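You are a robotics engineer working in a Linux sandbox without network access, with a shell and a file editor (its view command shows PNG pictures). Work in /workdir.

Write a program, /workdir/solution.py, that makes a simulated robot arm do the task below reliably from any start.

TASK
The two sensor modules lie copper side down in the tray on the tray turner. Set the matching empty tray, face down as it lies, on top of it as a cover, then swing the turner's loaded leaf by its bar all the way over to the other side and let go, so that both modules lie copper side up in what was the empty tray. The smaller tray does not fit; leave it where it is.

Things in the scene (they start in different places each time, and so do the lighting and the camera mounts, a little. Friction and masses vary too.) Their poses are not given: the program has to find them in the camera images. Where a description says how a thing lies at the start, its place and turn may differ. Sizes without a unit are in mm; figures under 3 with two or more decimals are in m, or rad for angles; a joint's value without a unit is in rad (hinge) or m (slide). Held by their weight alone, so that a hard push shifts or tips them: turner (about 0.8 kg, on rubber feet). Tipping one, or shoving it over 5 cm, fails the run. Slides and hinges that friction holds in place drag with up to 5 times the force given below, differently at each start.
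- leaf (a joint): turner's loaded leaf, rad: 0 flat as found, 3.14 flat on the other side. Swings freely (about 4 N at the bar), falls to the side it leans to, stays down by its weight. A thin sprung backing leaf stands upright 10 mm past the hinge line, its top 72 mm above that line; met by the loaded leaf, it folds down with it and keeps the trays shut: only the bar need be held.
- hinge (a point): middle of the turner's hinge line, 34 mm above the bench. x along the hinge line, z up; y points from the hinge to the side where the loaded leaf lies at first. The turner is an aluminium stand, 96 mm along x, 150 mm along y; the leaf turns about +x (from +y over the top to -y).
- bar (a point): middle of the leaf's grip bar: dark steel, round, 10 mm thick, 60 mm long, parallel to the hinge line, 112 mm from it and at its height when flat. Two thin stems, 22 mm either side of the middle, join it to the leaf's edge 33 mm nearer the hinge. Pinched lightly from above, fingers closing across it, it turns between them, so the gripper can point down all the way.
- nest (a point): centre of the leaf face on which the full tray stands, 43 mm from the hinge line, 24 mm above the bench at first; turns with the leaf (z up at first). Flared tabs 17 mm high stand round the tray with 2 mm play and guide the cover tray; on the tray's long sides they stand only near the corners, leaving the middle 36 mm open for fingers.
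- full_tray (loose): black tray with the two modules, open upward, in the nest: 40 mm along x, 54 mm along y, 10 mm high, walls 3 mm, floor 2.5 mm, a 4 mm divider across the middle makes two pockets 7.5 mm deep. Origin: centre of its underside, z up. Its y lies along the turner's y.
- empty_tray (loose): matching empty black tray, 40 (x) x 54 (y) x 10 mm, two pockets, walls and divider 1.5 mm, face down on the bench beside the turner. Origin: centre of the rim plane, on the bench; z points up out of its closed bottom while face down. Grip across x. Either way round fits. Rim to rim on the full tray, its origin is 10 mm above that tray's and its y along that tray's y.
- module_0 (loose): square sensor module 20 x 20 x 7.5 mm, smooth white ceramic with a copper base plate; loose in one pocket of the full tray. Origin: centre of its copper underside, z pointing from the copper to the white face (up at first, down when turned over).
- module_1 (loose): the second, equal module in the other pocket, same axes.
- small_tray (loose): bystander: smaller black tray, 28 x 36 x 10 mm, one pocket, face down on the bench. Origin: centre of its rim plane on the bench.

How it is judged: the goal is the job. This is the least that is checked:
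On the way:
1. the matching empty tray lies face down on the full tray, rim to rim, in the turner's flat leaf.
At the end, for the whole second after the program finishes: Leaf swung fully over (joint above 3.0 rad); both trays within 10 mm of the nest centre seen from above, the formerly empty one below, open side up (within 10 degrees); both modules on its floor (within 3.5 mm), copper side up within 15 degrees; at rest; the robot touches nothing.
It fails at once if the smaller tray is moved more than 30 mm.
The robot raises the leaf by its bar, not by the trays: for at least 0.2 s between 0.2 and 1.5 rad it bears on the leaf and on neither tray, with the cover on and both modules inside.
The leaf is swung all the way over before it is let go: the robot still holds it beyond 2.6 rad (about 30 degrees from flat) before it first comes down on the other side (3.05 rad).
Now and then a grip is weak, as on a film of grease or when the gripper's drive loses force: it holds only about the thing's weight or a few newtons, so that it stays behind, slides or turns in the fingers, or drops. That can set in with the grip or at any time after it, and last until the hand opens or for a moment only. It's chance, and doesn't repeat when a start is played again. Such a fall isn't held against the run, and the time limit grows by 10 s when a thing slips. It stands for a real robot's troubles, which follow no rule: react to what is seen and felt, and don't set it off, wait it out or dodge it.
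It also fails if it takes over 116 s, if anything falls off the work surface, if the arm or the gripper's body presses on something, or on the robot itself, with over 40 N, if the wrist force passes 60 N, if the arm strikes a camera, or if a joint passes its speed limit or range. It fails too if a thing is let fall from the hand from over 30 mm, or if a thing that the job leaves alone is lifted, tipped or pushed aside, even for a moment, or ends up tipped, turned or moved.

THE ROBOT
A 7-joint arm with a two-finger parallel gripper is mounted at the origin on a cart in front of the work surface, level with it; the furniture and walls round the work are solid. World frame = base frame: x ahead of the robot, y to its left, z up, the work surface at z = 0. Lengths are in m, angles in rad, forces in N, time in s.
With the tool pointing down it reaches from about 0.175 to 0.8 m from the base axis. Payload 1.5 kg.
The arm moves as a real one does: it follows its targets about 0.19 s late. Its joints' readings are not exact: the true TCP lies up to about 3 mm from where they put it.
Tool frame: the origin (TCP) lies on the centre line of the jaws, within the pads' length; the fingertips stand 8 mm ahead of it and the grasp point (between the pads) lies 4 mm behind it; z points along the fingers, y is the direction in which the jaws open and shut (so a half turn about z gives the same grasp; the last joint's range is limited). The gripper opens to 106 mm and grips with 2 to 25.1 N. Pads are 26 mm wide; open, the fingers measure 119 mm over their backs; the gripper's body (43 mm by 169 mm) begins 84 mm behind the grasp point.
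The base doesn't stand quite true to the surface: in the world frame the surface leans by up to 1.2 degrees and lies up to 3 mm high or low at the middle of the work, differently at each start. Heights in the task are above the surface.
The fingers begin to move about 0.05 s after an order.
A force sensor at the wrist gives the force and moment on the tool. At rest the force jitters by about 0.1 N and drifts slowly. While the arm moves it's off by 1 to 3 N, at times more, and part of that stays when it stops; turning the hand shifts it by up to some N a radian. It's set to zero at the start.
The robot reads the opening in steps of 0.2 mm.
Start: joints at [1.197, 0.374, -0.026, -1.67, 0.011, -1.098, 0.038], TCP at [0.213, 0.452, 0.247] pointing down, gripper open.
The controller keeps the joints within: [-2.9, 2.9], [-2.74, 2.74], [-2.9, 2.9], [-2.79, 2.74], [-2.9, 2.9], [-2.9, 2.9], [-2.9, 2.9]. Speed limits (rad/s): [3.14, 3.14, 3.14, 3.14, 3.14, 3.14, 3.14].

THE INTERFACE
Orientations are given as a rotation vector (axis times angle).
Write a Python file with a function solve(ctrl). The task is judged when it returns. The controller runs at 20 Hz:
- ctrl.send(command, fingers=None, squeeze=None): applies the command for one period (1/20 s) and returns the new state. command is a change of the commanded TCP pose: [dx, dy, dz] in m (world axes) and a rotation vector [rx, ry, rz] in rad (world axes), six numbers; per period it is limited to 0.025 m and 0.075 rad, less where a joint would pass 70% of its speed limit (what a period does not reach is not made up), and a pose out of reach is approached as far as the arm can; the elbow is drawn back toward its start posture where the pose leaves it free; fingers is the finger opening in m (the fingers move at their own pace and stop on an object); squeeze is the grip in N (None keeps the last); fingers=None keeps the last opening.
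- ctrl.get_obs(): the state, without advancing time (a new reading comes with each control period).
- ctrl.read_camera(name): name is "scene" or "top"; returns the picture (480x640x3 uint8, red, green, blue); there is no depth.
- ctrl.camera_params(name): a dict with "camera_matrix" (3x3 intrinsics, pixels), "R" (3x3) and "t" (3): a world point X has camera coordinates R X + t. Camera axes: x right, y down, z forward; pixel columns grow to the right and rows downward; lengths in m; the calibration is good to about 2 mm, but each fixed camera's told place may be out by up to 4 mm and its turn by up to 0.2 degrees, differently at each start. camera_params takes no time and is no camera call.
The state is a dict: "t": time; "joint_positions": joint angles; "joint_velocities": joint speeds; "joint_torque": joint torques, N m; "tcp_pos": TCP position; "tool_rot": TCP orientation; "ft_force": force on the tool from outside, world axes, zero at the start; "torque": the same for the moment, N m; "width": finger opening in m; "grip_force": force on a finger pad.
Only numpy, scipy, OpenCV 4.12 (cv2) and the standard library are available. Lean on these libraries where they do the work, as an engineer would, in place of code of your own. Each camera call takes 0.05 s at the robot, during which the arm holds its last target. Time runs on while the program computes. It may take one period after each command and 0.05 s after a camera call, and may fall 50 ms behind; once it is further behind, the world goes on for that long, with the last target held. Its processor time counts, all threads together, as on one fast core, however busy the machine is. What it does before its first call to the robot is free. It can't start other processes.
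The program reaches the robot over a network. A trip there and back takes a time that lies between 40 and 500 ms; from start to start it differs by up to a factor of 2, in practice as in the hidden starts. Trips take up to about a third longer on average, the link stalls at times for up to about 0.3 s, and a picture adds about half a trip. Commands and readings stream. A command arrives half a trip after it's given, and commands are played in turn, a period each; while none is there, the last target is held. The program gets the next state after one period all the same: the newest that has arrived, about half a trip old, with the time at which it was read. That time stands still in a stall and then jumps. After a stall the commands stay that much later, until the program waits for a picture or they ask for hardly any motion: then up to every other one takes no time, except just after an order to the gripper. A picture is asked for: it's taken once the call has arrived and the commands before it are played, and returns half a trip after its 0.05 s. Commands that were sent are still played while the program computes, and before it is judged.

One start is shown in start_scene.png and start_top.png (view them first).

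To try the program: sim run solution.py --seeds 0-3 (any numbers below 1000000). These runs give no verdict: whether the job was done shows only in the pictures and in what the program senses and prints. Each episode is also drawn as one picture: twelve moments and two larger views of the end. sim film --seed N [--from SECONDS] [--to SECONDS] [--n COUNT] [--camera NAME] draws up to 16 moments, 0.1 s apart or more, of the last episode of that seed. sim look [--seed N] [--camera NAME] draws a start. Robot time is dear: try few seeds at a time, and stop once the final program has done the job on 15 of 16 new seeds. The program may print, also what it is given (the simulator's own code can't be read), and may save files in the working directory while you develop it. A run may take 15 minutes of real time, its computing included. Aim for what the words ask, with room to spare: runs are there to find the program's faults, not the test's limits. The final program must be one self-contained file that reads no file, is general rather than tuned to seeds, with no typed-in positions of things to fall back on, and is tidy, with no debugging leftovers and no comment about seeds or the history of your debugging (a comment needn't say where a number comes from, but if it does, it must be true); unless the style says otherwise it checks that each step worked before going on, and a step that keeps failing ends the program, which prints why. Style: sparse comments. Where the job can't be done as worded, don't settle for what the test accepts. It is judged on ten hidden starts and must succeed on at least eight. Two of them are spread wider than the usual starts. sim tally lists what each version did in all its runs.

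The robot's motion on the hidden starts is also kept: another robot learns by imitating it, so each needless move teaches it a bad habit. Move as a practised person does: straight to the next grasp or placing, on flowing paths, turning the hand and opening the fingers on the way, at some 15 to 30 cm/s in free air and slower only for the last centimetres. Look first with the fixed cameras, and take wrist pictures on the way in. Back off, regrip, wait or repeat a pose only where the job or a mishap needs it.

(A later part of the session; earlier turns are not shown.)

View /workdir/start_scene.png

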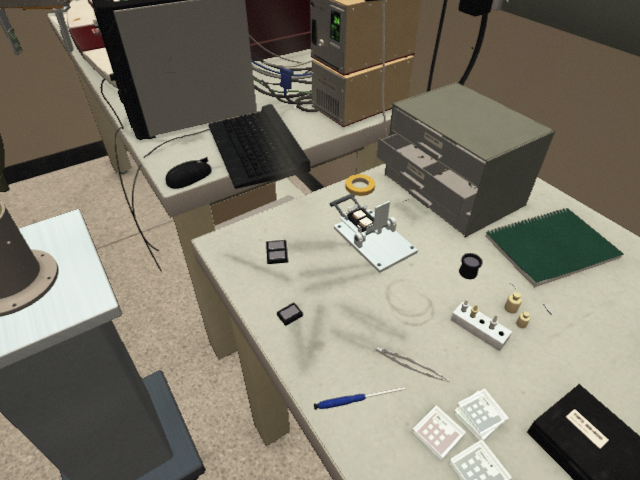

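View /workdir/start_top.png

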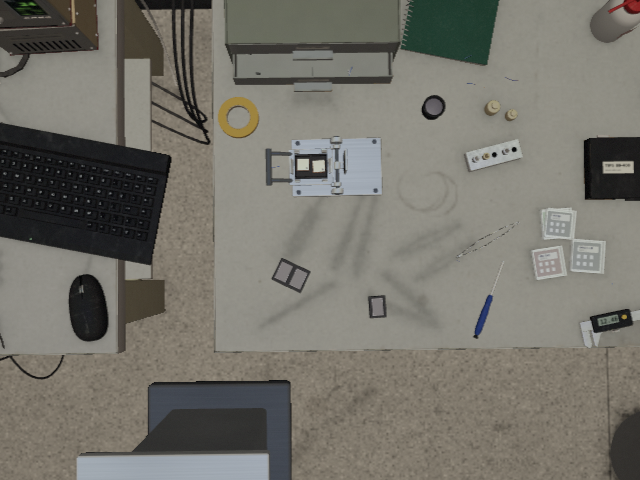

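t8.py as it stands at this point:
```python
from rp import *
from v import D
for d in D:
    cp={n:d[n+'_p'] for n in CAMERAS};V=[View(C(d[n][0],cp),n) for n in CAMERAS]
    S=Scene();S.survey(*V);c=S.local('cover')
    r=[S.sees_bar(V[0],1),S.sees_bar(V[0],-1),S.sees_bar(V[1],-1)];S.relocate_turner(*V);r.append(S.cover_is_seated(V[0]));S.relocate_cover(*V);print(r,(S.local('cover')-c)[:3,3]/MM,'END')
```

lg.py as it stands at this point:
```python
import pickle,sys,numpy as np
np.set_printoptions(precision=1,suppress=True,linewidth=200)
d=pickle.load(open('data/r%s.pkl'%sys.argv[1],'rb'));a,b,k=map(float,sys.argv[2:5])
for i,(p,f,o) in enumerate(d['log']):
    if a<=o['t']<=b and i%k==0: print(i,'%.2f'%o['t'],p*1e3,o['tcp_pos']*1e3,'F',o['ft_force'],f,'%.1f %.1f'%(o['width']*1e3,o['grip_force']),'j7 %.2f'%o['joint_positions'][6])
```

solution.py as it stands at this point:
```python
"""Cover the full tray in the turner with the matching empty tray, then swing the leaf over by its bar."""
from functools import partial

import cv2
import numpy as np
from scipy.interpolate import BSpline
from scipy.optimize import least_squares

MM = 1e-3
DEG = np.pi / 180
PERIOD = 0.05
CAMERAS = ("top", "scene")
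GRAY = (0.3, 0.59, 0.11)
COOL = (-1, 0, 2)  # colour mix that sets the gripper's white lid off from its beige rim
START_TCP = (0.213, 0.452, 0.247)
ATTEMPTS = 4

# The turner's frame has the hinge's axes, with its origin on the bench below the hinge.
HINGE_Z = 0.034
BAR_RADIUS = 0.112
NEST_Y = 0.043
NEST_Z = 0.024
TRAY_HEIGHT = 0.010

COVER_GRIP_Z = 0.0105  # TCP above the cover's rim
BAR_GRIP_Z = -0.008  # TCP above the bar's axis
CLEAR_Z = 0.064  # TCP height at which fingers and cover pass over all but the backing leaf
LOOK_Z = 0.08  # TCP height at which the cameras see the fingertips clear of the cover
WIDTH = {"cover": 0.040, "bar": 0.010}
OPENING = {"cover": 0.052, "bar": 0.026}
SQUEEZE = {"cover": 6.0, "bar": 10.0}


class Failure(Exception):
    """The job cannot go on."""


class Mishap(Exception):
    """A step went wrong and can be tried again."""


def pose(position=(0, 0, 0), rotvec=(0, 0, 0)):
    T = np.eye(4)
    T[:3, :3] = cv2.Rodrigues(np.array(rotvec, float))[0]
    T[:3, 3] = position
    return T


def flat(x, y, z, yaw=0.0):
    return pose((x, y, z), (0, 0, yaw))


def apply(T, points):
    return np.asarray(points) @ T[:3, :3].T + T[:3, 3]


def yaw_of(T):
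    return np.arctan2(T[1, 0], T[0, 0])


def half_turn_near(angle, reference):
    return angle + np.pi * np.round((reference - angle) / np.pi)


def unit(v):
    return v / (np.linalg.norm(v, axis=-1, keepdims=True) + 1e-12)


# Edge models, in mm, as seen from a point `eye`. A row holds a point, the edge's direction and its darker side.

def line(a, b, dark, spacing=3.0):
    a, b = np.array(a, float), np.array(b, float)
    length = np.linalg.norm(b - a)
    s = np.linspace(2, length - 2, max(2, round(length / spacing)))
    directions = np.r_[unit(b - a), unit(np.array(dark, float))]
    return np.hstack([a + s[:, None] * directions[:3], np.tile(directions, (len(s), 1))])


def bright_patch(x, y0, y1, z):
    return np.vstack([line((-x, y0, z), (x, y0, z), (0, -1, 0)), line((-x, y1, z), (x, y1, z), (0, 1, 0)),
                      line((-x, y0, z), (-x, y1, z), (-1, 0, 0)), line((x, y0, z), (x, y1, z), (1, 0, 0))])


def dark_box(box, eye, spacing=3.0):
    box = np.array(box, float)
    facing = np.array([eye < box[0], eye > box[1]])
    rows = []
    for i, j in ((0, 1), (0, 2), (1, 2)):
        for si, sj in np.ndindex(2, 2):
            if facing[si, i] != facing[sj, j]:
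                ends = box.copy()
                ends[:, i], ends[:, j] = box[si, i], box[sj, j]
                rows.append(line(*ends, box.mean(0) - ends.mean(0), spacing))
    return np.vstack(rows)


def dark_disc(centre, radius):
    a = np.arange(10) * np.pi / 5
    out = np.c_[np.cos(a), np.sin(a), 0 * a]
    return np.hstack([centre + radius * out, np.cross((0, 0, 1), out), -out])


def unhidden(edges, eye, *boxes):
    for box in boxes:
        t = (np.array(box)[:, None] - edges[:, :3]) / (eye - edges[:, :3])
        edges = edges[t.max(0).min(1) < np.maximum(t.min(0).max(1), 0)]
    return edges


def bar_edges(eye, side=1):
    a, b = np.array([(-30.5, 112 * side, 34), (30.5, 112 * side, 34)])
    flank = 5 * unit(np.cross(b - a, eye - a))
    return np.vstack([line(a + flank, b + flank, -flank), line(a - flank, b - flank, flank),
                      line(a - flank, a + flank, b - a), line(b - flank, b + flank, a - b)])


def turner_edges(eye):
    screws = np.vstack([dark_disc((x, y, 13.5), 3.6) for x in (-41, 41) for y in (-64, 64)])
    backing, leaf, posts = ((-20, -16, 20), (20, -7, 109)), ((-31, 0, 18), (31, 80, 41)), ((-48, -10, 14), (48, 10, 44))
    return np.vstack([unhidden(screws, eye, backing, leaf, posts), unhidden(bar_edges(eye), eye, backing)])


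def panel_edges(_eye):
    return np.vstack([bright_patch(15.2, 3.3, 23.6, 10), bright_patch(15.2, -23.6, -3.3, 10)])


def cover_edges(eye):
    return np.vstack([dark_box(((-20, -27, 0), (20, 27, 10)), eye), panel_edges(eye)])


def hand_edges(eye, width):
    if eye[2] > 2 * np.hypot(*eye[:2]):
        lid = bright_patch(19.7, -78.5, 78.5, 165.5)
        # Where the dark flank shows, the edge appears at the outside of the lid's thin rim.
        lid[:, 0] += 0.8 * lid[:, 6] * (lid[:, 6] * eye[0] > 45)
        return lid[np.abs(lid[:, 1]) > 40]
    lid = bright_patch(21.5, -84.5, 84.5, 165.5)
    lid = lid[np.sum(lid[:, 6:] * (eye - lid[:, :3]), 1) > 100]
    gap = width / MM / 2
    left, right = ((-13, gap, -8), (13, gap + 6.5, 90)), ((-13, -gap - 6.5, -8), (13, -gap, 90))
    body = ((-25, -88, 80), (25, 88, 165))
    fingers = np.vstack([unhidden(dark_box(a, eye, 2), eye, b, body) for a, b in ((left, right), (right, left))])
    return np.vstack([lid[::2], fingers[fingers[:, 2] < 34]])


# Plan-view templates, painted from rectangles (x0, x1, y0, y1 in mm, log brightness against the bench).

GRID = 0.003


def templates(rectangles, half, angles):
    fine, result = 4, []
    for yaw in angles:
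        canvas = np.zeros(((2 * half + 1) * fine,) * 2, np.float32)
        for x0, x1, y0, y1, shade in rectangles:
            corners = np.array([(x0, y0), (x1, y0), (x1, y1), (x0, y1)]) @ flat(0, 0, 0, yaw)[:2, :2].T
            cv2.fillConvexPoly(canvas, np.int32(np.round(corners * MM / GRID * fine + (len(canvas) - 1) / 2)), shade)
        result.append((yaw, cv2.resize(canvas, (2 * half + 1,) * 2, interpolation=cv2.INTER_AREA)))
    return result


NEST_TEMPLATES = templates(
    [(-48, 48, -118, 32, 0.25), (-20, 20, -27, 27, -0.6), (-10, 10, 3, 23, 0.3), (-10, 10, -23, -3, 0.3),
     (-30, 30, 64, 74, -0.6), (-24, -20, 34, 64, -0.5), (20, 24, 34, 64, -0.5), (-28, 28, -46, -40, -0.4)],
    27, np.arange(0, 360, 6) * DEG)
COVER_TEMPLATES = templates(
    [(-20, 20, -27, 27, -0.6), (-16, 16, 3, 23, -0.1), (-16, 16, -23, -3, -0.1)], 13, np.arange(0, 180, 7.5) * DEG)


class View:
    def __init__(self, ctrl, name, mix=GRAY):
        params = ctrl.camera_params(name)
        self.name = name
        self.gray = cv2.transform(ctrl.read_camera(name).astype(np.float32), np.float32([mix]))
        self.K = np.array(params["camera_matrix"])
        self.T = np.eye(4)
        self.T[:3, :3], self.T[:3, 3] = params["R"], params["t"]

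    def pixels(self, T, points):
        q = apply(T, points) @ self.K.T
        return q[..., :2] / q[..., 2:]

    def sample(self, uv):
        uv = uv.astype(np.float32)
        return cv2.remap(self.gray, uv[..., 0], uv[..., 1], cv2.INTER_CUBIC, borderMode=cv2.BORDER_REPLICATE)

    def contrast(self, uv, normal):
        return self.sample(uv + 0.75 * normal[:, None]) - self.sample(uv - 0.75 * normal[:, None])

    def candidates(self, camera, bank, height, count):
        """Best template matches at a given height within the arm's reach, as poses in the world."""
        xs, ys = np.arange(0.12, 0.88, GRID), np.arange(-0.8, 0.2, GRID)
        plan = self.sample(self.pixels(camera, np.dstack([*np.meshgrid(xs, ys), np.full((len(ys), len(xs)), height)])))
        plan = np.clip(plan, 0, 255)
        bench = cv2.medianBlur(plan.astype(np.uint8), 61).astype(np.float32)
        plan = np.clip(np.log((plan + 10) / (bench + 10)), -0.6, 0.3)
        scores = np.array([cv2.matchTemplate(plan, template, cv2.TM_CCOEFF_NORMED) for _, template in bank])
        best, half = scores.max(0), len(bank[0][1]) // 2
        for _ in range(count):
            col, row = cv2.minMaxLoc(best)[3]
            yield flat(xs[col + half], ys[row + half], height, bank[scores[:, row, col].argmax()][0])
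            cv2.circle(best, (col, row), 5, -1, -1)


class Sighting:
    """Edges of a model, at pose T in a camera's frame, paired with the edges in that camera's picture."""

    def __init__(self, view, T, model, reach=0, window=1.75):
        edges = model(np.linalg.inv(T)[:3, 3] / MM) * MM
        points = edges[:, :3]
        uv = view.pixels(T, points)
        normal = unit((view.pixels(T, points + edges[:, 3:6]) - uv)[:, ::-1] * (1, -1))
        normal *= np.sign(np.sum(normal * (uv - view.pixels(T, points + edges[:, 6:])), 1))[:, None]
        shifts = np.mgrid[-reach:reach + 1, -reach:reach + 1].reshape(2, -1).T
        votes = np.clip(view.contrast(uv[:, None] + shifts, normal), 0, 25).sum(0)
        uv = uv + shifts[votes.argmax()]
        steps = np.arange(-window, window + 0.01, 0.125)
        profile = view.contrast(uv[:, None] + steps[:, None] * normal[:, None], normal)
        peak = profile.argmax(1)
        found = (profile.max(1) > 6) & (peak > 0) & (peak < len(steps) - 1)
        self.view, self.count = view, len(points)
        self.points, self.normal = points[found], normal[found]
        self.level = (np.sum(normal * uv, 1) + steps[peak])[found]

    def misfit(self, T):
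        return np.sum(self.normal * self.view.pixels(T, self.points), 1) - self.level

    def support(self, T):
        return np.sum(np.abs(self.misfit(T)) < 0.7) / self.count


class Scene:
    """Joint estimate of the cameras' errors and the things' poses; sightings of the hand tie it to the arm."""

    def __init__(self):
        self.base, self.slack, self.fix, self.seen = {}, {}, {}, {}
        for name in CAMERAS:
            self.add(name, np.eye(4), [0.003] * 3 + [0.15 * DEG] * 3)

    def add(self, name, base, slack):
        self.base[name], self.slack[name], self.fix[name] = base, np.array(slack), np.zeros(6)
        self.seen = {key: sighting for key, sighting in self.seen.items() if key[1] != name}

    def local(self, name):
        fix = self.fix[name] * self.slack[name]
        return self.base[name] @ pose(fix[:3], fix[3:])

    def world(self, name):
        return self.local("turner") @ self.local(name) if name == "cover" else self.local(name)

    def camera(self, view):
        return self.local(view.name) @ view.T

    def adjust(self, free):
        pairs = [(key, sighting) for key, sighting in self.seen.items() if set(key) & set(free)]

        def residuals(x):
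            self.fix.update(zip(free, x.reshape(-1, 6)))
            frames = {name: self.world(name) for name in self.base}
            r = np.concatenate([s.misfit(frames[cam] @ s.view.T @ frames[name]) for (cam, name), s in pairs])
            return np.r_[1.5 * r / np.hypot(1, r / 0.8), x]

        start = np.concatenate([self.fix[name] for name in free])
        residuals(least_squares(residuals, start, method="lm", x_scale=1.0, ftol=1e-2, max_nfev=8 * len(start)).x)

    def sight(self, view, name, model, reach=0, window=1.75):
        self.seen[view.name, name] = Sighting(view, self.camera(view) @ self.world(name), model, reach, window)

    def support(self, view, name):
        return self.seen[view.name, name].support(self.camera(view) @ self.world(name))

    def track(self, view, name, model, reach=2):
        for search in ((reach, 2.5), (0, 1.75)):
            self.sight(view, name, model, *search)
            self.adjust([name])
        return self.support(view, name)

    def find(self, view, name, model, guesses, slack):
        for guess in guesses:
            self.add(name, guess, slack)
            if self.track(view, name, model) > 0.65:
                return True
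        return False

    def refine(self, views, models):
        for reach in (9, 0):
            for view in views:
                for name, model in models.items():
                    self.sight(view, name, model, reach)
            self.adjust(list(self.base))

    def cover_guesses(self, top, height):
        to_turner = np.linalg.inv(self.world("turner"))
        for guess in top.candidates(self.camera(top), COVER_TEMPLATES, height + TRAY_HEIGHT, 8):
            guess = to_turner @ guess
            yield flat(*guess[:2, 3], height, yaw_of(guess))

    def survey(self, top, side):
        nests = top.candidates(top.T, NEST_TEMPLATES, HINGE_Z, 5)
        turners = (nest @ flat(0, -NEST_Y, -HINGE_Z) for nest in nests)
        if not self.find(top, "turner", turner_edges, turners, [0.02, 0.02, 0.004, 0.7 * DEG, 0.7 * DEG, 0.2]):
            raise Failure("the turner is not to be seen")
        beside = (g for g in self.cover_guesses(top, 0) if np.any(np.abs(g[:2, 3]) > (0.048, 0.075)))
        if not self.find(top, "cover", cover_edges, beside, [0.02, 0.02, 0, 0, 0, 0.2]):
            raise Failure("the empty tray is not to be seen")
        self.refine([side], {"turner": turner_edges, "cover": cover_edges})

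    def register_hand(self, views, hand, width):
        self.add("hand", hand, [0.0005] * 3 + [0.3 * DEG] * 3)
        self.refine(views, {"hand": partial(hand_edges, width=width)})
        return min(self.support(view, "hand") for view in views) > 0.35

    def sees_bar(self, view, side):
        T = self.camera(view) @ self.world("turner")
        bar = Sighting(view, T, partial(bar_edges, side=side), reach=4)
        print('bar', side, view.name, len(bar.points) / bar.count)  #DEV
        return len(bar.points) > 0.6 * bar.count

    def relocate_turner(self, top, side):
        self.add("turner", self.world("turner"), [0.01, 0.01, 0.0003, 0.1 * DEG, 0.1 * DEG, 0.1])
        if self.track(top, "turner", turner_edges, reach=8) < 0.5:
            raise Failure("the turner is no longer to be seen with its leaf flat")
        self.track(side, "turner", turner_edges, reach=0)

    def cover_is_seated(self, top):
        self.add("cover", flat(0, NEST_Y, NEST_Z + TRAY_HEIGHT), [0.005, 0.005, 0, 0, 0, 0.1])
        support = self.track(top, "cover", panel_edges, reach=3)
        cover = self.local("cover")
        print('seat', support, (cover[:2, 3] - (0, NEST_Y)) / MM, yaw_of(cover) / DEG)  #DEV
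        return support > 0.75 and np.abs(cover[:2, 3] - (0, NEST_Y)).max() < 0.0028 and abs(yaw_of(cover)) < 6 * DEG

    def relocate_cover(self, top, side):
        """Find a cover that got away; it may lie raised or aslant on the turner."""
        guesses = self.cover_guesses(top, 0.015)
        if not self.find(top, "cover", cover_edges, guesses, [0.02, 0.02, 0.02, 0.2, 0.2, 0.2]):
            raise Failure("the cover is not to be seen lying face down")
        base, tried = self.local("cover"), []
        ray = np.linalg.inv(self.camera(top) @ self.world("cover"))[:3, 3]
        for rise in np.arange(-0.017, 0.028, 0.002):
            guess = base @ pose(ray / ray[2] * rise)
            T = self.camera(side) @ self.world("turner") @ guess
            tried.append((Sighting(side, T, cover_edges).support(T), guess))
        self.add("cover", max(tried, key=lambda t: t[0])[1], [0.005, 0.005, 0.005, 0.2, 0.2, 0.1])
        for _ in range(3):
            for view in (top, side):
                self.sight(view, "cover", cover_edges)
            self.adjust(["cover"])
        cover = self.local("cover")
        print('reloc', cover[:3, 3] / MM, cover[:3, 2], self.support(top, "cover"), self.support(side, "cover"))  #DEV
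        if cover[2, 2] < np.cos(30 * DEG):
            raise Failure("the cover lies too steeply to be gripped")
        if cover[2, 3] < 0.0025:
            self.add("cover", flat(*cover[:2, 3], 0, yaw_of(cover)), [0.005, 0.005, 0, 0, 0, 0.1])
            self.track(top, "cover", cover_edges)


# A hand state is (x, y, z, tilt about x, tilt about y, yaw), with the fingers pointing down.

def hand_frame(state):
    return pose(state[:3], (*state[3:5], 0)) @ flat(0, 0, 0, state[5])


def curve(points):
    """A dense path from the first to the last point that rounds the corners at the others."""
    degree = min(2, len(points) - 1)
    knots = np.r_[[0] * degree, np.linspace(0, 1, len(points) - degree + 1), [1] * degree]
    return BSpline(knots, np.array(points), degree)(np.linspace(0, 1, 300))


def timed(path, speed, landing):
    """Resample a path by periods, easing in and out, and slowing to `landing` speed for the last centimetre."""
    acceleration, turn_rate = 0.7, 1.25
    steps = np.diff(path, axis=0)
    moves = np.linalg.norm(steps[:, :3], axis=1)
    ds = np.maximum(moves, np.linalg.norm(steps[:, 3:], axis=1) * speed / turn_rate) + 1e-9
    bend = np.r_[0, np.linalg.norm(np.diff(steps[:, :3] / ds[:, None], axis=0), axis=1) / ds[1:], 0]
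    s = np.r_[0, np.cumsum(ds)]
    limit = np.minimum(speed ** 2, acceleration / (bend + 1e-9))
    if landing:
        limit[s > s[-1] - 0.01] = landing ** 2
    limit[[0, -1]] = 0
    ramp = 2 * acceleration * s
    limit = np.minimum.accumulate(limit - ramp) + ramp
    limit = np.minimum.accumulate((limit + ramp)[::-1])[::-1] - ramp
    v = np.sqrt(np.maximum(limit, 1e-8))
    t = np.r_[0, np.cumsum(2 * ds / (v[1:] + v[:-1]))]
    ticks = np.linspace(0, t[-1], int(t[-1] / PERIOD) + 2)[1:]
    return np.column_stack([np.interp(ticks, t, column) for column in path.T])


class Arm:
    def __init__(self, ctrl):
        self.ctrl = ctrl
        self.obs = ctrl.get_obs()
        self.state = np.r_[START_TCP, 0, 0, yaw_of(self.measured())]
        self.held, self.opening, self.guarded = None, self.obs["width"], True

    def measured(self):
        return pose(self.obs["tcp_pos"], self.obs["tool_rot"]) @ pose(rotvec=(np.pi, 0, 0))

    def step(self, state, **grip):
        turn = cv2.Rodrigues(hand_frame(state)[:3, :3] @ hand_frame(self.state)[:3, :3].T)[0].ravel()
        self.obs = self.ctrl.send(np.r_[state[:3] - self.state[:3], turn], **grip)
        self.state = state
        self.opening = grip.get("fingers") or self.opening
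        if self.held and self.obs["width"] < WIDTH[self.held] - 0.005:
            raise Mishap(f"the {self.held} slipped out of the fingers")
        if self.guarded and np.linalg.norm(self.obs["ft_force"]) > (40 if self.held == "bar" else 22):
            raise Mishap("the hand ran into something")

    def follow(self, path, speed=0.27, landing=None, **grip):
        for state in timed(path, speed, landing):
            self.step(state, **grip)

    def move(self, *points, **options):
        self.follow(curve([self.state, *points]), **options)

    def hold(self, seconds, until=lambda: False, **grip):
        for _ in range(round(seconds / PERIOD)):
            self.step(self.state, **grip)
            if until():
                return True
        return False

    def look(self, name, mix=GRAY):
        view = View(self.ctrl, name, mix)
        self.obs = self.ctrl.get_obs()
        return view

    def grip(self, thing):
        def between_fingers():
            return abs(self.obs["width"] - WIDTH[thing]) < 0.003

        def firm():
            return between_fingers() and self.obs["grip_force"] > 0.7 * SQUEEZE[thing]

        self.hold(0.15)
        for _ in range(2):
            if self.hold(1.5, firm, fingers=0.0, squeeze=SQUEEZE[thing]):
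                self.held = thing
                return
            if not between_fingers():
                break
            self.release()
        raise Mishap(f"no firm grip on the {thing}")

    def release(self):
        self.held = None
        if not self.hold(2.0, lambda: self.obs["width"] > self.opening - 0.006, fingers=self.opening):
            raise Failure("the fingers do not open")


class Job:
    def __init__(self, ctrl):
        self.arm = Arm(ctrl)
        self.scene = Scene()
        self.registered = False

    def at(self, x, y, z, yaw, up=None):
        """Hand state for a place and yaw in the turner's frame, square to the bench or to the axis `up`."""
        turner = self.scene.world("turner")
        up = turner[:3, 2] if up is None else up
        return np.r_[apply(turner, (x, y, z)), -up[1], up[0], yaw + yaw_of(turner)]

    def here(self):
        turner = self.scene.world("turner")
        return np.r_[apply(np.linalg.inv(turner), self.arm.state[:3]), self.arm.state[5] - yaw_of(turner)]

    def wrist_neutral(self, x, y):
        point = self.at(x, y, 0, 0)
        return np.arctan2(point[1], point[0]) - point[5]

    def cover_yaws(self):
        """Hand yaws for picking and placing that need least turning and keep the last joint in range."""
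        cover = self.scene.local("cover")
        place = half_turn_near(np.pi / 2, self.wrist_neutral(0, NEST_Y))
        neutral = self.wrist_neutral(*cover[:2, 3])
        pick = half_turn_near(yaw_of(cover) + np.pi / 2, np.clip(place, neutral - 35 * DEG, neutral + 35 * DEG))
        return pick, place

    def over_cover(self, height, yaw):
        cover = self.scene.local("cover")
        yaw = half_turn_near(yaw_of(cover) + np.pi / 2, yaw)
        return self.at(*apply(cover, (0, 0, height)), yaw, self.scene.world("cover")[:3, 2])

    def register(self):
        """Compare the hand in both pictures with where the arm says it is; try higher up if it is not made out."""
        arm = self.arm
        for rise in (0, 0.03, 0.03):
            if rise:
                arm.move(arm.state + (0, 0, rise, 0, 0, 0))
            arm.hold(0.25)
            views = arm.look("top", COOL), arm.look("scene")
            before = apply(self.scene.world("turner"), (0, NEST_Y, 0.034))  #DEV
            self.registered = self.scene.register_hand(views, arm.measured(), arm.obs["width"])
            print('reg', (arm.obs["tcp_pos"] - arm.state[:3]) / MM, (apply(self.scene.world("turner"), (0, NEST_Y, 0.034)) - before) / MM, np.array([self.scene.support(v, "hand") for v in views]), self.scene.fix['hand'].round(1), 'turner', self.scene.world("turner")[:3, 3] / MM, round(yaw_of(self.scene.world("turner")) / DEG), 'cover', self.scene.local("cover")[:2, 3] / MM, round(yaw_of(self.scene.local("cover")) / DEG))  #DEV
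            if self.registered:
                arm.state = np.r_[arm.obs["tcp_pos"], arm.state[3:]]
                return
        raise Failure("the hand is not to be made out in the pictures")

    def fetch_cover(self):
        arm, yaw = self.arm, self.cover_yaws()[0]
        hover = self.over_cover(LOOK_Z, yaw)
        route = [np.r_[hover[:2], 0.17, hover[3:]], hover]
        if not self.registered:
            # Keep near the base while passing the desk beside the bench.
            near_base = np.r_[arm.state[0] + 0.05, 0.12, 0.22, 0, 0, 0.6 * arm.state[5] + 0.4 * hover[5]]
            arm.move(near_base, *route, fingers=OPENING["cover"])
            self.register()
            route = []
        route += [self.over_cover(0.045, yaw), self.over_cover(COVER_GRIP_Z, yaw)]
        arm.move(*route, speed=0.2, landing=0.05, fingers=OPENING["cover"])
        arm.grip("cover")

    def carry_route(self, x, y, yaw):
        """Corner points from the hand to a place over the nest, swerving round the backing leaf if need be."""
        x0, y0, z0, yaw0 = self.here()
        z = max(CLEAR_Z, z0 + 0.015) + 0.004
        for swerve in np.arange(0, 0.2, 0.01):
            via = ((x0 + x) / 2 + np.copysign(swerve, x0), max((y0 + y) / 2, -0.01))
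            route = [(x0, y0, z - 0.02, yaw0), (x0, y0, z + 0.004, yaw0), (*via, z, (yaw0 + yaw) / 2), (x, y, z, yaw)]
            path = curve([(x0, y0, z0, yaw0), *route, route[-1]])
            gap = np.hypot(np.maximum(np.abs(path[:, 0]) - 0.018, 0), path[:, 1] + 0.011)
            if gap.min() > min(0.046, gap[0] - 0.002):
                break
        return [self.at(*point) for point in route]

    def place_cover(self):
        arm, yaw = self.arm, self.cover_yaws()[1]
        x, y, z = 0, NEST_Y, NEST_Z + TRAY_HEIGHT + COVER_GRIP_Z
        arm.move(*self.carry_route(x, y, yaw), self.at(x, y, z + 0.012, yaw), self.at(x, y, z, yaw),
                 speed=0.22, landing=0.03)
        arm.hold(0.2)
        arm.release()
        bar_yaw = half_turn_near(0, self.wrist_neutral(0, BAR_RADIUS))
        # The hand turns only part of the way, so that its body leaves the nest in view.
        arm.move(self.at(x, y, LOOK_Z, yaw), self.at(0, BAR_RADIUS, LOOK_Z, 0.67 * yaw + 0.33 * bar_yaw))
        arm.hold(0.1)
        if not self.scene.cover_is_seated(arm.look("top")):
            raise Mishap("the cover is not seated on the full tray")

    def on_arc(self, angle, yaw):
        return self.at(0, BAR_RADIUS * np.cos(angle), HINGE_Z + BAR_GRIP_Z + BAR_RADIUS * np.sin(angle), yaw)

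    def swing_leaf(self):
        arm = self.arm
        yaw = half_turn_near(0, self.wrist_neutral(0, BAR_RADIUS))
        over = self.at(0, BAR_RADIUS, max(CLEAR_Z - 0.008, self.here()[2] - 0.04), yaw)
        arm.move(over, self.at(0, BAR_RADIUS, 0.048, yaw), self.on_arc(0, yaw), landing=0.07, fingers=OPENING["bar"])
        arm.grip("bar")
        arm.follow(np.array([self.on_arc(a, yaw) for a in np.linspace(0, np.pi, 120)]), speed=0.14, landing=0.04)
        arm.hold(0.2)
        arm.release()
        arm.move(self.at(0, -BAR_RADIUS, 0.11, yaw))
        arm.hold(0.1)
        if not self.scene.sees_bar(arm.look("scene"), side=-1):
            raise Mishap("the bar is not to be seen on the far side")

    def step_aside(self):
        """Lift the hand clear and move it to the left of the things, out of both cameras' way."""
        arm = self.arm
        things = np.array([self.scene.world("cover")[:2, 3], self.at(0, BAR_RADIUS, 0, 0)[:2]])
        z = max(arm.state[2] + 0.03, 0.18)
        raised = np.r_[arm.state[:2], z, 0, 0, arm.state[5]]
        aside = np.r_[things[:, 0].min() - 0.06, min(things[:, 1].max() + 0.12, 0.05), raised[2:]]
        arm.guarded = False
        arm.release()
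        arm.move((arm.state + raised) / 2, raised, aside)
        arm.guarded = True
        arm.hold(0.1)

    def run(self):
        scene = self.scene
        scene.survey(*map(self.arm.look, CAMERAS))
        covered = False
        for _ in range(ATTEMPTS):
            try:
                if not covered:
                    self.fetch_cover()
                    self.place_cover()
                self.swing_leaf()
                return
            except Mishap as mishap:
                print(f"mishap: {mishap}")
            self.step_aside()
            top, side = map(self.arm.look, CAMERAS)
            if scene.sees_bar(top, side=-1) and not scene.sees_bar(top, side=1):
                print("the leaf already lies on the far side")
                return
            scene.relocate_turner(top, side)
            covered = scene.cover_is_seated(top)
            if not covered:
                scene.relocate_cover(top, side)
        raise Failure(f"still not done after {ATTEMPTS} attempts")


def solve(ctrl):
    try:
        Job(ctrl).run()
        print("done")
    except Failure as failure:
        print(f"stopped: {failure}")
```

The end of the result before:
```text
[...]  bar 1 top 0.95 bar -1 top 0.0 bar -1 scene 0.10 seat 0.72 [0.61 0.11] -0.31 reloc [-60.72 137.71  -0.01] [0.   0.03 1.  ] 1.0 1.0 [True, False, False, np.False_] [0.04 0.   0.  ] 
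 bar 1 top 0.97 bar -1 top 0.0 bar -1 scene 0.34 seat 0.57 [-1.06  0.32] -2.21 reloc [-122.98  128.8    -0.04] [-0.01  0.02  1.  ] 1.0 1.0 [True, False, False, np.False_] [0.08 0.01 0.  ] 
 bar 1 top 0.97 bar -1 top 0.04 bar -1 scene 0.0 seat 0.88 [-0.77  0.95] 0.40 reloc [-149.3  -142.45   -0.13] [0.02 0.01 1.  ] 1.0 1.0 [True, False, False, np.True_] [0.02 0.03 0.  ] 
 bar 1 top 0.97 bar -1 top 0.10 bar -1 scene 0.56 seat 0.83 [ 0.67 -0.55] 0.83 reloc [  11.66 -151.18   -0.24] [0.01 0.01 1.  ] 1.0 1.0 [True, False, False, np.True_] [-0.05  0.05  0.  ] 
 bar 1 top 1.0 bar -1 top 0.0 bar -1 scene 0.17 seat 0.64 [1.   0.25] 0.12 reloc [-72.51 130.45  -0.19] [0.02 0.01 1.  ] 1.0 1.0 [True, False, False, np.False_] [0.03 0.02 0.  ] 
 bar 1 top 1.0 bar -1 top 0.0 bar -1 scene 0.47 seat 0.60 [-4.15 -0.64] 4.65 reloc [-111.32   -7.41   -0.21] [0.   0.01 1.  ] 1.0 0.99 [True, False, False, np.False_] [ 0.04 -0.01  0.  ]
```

```bash
cd /workdir; python3 - <<'E'
s=open('solution.py').read()
def rep(a,b):
    global s
    assert s.count(a)==1,a
    s=s.replace(a,b)
a=s.index("    def sees_bar");b=s.index("    def relocate_turner")
s=s[:a]+'''    def sees_bar(self, view, side):
        self.add("bar", self.world("turner"), [0.004, 0.004, 0, 0, 0, 0])
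        support = self.track(view, "bar", partial(bar_edges, side=side), reach=4)
        print('bar', side, view.name, support)  #DEV
        return support > 0.65

'''+s[b:]
a=s.index("    def find(");b=s.index("    def refine")
s=s[:a]+'''    def find(self, view, name, model, guesses, slack):
        for guess in guesses:
            self.add(name, guess, slack)
            if self.track(view, name, model) > 0.65 and (name != "cover" or self.shows_panels(view)):
                return True
        return False

    def shows_panels(self, view):
        """The cover's two panels are light from side to side, unlike the modules in the open tray."""
        T = self.camera(view) @ self.world("cover")
        x, y = np.meshgrid(np.linspace(-13, 13, 14), (0, -20, -14, -8, 8, 14, 20))
        shades = view.sample(view.pixels(T, np.dstack([x, y, np.full_like(x, 10)]) * MM))
        divider, panels = np.median(shades[0]), shades[1:]
        print('panels', np.mean(panels > (divider + np.median(panels)) / 2))  #DEV
        return np.mean(panels > (divider + np.median(panels)) / 2) > 0.92

'''+s[b:]
rep('''        return support > 0.75 and np.abs(cover[:2, 3] - (0, NEST_Y)).max() < 0.0028 and abs(yaw_of(cover)) < 6 * DEG
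''','''        between_tabs = np.abs(cover[:2, 3] - (0, NEST_Y)).max() < 0.0028 and abs(yaw_of(cover)) < 6 * DEG
        return support > 0.75 and self.shows_panels(top) and between_tabs
''')
open('solution.py','w').write(s)
E
sed -i 's/r.append(S.cover_is_seated(V\[0\]));/r.append(S.cover_is_seated(V[0]));S.shows_panels(V[0]);/' t8.py
python3 t8.py | tr '\n' ' ' | sed 's/END/\n/g; s/\(\.[0-9][0-9]\)[0-9]*/\1/g'
cat solution.py wrap.txt > dev.py; sim run dev.py --seeds 20-25 2>&1 | grep -v 'drawn\|printed'| sed 's/\(\.[0-9][0-9]\)[0-9]*/\1/g; s/(forces.*limit)//'
```

```text
0.76 panels 1.0 bar 1 top 0.97 bar -1 top 0.04 bar -1 scene 0.08 seat 0.63 [-2.35  0.76] 0.49 panels 0.66 panels 1.0 reloc [-99.85 198.72  -0.02] [-0.    0.01  1.  ] 0.99 0.99 [np.True_, np.False_, np.False_, np.False_] [ 0.03 -0.03  0.  ] 
 panels 1.0 bar 1 top 0.95 bar -1 top 0.04 bar -1 scene 0.0 seat 0.69 [-1.   -0.35] -0.52 panels 0.71 panels 1.0 reloc [-181.53  -26.34   -0.07] [0.01 0.02 1.  ] 1.0 1.0 [np.True_, np.False_, np.False_, np.False_] [0.05 0.02 0.  ] 
 panels 1.0 bar 1 top 0.97 bar -1 top 0.0 bar -1 scene 0.5 seat 0.61 [-0.18 -0.92] -1.12 panels 0.67 panels 1.0 reloc [ -56.4  -153.7    -0.38] [0.02 0.02 1.  ] 1.0 1.0 [np.True_, np.False_, np.False_, np.False_] [0.12 0.05 0.  ] 
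 panels 1.0 bar 1 top 1.0 bar -1 top 0.0 bar -1 scene 0.0 seat 0.72 [-2.1   0.06] -0.82 panels 0.66 panels 1.0 reloc [-86.32 178.71  -0.23] [ 0.03 -0.01  1.  ] 0.97 1.0 [np.True_, np.False_, np.False_, np.False_] [ 0.02 -0.02  0.  ] 
 panels 1.0 bar 1 top 0.97 bar -1 top 0.0 bar -1 scene 0.17 seat 0.75 [-1.97 -0.56] -0.54 panels 0.67 panels 1.0 reloc [ -92.96 -199.71   -0.25] [-0.    0.01  1.  ] 1.0 1.0 [np.True_, np.False_, np.False_, np.False_] [-0.14  0.11  0.  ] 
 panels 1.0 bar 1 top 0.95 bar -1 top 0.04 bar -1 scene 0.0 seat 0.79 [-1.48 -0.02] 1.00 panels 0.66 panels 0.66 panels 1.0 reloc [-124.69  -12.44   -0.2 ] [ 0.02 -0.01  1.  ] 0.98 1.0 [np.True_, np.False_, np.False_, np.False_] [0.04 0.03 0.  ] 
 panels 1.0 bar 1 top 0.95 bar -1 top 0.0 bar -1 scene 0.04 seat 0.72 [0.61 0.11] -0.31 panels 0.65 panels 1.0 reloc [-60.72 137.71  -0.01] [0.   0.03 1.  ] 1.0 1.0 [np.True_, np.False_, np.False_, np.False_] [0.04 0.   0.  ] 
 panels 1.0 bar 1 top 0.95 bar -1 top 0.0 bar -1 scene 0.0 seat 0.57 [-1.06  0.32] -2.21 panels 0.69 panels 1.0 reloc [-122.98  128.8    -0.04] [-0.01  0.02  1.  ] 1.0 1.0 [np.True_, np.False_, np.False_, np.False_] [0.08 0.01 0.  ] 
 panels 1.0 bar 1 top 0.95 bar -1 top 0.02 bar -1 scene 0.0 seat 0.88 [-0.77  0.95] 0.40 panels 0.64 panels 0.64 panels 1.0 reloc [-149.3  -142.45   -0.13] [0.02 0.01 1.  ] 1.0 1.0 [np.True_, np.False_, np.False_, np.False_] [0.02 0.03 0.  ] 
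 panels 1.0 bar 1 top 0.97 bar -1 top 0.02 bar -1 scene 0.41 seat 0.83 [ 0.67 -0.55] 0.83 panels 0.69 panels 0.69 panels 1.0 reloc [  11.66 -151.18   -0.24] [0.01 0.01 1.  ] 1.0 1.0 [np.True_, np.False_, np.False_, np.False_] [-0.05  0.05  0.  ] 
 panels 1.0 bar 1 top 0.95 bar -1 top 0.0 bar -1 scene 0.08 seat 0.64 [1.   0.25] 0.12 panels 0.67 panels 1.0 reloc [-72.51 130.45  -0.19] [0.02 0.01 1.  ] 1.0 1.0 [np.True_, np.False_, np.False_, np.False_] [0.03 0.02 0.  ] 
 panels 1.0 bar 1 top 1.0 bar -1 top 0.0 bar -1 scene 0.04 seat 0.60 [-4.15 -0.64] 4.65 panels 0.64 panels 1.0 reloc [-111.32   -7.41   -0.21] [0.   0.01 1.  ] 1.0 0.99 [np.True_, np.False_, np.False_, np.False_] [ 0.04 -0.01  0.  ] 
 seed 20: ran (20.89 s, 0.22 s of it while the program computed)
  peaks : {'wrist_N': 14.37, 'joint_speed': 0.33}
    panels 1.0
    reg [ 0.46  0.24 -0.43] [-0.8   2.58 -0.24] [0.51 0.66] [ 0.1  0.1  0.1  0.3  0.3 -0.5] turner [ 522.14 -294.38    0.99] 0 cover [   0.06 -154.  ] 129
    seat 1.0 [-1.34  1.16] -0.11
    panels 1.0
    bar -1 scene 0.93
    done
    tag 175665
seed 21: ran (21.04 s, 0.16 s of it while the program computed)
  peaks : {'wrist_N': 16.49, 'joint_speed': 0.32}
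    panels 1.0
    reg [ 0.44  0.24 -0.45] [-2.1  -2.7   0.79] [0.6  0.77] [-0.1  0.   0.   0.4  0.1 -1.7] turner [ 501.98 -171.03    1.5 ] -7 cover [ -66.54 -258.22] 8
    seat 1.0 [1.03 0.74] -0.53
    panels 1.0
    bar -1 scene 0.93
    done
    tag 309500
seed 22: ran (20.87 s, 0.26 s of it while the program computed)
  peaks : {'wrist_N': 11.38, 'joint_speed': 0.32}
    panels 1.0
    reg [ 0.37  0.2  -0.5 ] [1.87 0.79 0.13] [0.88 0.76] [ 0.2 -0.1  0.1 -0.1  0.2 -0.9] turner [ 617.87 -198.99   -2.12] 32 cover [-189.66  -63.5 ] 108
    seat 1.0 [-1.08  0.43] -0.31
    panels 1.0
    bar -1 scene 0.84
    done
    tag 481407
seed 23: ran (19.79 s, 0.17 s of it while the program computed)
  peaks : {'wrist_N': 10.67, 'joint_speed': 0.37}
    panels 1.0
    reg [ 0.41  0.27 -0.45] [-0.93  1.21  1.4 ] [0.54 0.8 ] [ 0.1  0.  -0.2  0.3  0.4 -0.4] turner [ 563.51 -286.45    2.7 ] -30 cover [-112.19  125.33] 83
    seat 1.0 [ 0.32 -2.07] -0.40
    panels 1.0
    bar -1 scene 0.91
    done
    tag 319231
seed 24: ran (21.07 s, 0.2 s of it while the program computed)
  peaks : {'wrist_N': 10.68, 'joint_speed': 0.32}
    panels 1.0
    reg [ 0.37  0.2  -0.46] [ 1.25 -1.78  1.72] [0.56 0.9 ] [-0.1  0.  -0.2  0.2  0.6 -0. ] turner [ 584.54 -285.73    1.01] 15 cover [-181.18  -37.39] 34
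    seat 0.98 [ 0.12 -0.17] -0.23
    panels 1.0
    bar -1 scene 0.84
    done
    tag 648341
seed 25: ran (21.02 s, 0.18 s of it while the program computed)
  peaks : {'wrist_N': 10.7, 'joint_speed': 0.33}
    panels 1.0
    reg [ 0.37  0.2  -0.48] [1.33 0.97 3.52] [0.82 0.81] [ 0.2 -0.  -0.3 -0.5  0.3 -0.2] turner [ 606.38 -226.63   -0.52] 15 cover [-270.02 -103.92] 135
    seat 1.0 [-0.09  0.06] -0.20
    panels 1.0
    bar -1 scene 0.86
    done
    tag 028754
6 run
```

```bash
cd /workdir; cat > fs.py <<'E'
import pickle,sys,numpy as np
np.set_printoptions(precision=1,suppress=True,linewidth=200)
for tag in sys.argv[1:]:
    d=pickle.load(open('data/r%s.pkl'%tag,'rb'));L=d['log'];F=np.array([o['ft_force'] for p,f,o in L]);W=np.array([o['width'] for p,f,o in L]);n=np.linalg.norm(F,axis=1)
    c=np.where(abs(W-.04)<.0005)[0];b=np.where(abs(W-.0098)<.0006)[0]
    e=c[np.r_[np.diff(c)>3,True]][0]
    pk=lambda i:(F[i][n[i].argmax()])
    print(tag,'pick',pk(np.arange(c[0]-8,c[0]+4)),'place',pk(np.arange(e-10,e+4)),'swing',pk(b),'end',F[b[-1]],'minG',min(L[i][2]['grip_force'] for i in c[3:e-c[0]-3]).__round__(1),min(L[i][2]['grip_force'] for i in b[3:-3]).__round__(1))
E
python3 fs.py 175665 309500 481407 319231 648341 028754
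cat > inj.py <<'E'
import sys
kind,delay=sys.argv[1],int(sys.argv[2])
w=open('wrap.txt').read()
w=w.replace("            o=ctrl.send(c,**k);","""            ob=ctrl.get_obs(); tw=%s
            if not hasattr(s,'n') and abs(ob['width']-tw)<.001 and ob['grip_force']>3: s.n=0
            if hasattr(s,'n'):
                s.n+=1
                %s
            o=ctrl.send(c,**k);"""%(0.04 if kind=='cover' else 0.0097,
  {'cover':"if %d<=s.n<%d: k=dict(fingers=.046)\n                if s.n==%d: k=dict(fingers=0.)"%(delay,delay+4,delay+4),
   'bar':"if %d<=s.n<%d: k=dict(fingers=.06)\n                if s.n==%d: k=dict(fingers=0.)"%(delay,delay+8,delay+8),
   'weak':"if s.n==%d: k=dict(squeeze=2.)"%delay}[kind]))
open('dev_%s%d.py'%(kind,delay),'w').write(open('solution.py').read()+w)
E
f(){ python3 inj.py $1 $2; sim run dev_$1$2.py --seeds $3 2>&1 | grep -v 'printed'| sed 's/\(\.[0-9][0-9]\)[0-9]*\([^0-9]\)/\1\2/g; s/(forces.*limit)//'; }
f cover 18 24; f cover 30 22; f bar 10 25; f weak 8 23
```

```text
175665 pick [ 0.  -1.3  0.4] place [ 0.5 -1.5  0.3] swing [-3.1  5.5 13.4] end [-0.2 -4.2  0.1] minG 6.0 10.0
309500 pick [0.6 0.5 2.7] place [-0.  -1.  -0.6] swing [-2.   7.4 13.8] end [-0.7 -4.   0.1] minG 6.0 10.0
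481407 pick [ 1.   0.1 -1.1] place [0.9 0.7 0. ] swing [-5.5  7.4  9.2] end [ 1.8 -4.3  0.1] minG 6.0 10.0
319231 pick [-0.5  0.3  6.7] place [-1.   0.8  2.7] swing [-0.7  6.3  9.4] end [-3.  -3.6 -0.4] minG 6.0 10.0
648341 pick [0.3 0.5 7.5] place [ 0.8  1.1 -0.1] swing [-4.   6.7  7.3] end [-1.  -3.1 -0.3] minG 6.0 10.0
028754 pick [-0.2 -1.2 -0.1] place [-0.   1.4  0.2] swing [-4.1  5.9  9.8] end [-1.3 -2.9 -0.9] minG 6.0 10.0
seed 24: ran (30.3 s, 0.26 s of it while the program computed)
  peaks : {'wrist_N': 10.57, 'joint_speed': 0.32}
    panels 1.0
    reg [ 0.36  0.22 -0.48] [ 1.24 -1.63  1.66] [0.59 0.9 ] [-0.1  0.  -0.2  0.2  0.6 -0.2] turner [ 584.53 -285.58    0.95] 15 cover [-181.21  -37.4 ] 34
    mishap: the cover slipped out of the fingers
    bar -1 top 0.0
    seat 0.69 [-2.91  0.35] -2.2710100616747897
    panels 1.0
    reloc [-146.92  -11.78   -0.37] [0.01 0.01 1.  ] 1.0 1.0
    seat 1.0 [ 0.41 -0.09] -0.06152181009492167
    panels 1.0
    bar -1 scene 0.8478260869565217
    done
    tag 648341
seed 24 drawn, picture: /workdir/pics/film_27_24.png
1 run
seed 22: ran (29.24 s, 0.3 s of it while the program computed)
  peaks : {'wrist_N': 11.35, 'joint_speed': 0.33}
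    panels 1.0
    reg [ 0.39  0.21 -0.49] [1.77 0.79 0.26] [0.92 0.77] [ 0.2 -0.1  0.1 -0.3  0.1 -0.9] turner [ 617.76 -199.     -1.99] 32 cover [-189.61  -63.45] 108
    mishap: the cover slipped out of the fingers
    bar -1 top 0.0
    seat 0.80 [-1.2   0.48] 1.1508987312853645
    panels 0.6785714285714286
    panels 1.0
    reloc [-102.27   12.9    -0.17] [ 0.04 -0.    1.  ] 1.0 1.0
    seat 1.0 [-1.02  0.15] -0.5452232052527775
    panels 1.0
    bar -1 scene 0.8478260869565217
    done
    tag 481407
seed 22 drawn, picture: /workdir/pics/film_28_22.png
1 run
seed 25: ran (27.86 s, 0.2 s of it while the program computed)
  peaks : {'wrist_N': 11.25, 'joint_speed': 0.33}
    panels 1.0
    reg [ 0.42  0.2  -0.46] [1.4  0.94 3.51] [0.78 0.78] [ 0.2 -0.  -0.3 -0.5  0.3 -0.2] turner [ 606.45 -226.66   -0.53] 15 cover [-270.04 -103.93] 135
    seat 1.0 [-0.08  0.04] -0.11798185066503045
    panels 1.0
    mishap: the bar slipped out of the fingers
    bar -1 top 0.0
    seat 1.0 [-0.14 -1.6 ] -0.07700249694202317
    panels 1.0
    bar -1 scene 0.8913043478260869
    done
    tag 028754
seed 25 drawn, picture: /workdir/pics/film_29_25.png
1 run
seed 23: ran (19.8 s, 0.19 s of it while the program computed)
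  peaks : {'wrist_N': 5.73, 'joint_speed': 0.37}
    panels 1.0
    reg [ 0.42  0.28 -0.45] [-0.92  1.18  1.44] [0.53 0.78] [ 0.1  0.  -0.2  0.3  0.4 -0.2] turner [ 563.52 -286.48    2.75] -30 cover [-112.19  125.33] 83
    seat 1.0 [-0.18 -2.01] -0.6112671114952571
    panels 1.0
    bar -1 scene 0.9347826086956522
    done
    tag 319231
seed 23 drawn, picture: /workdir/pics/film_30_23.png
1 run
```

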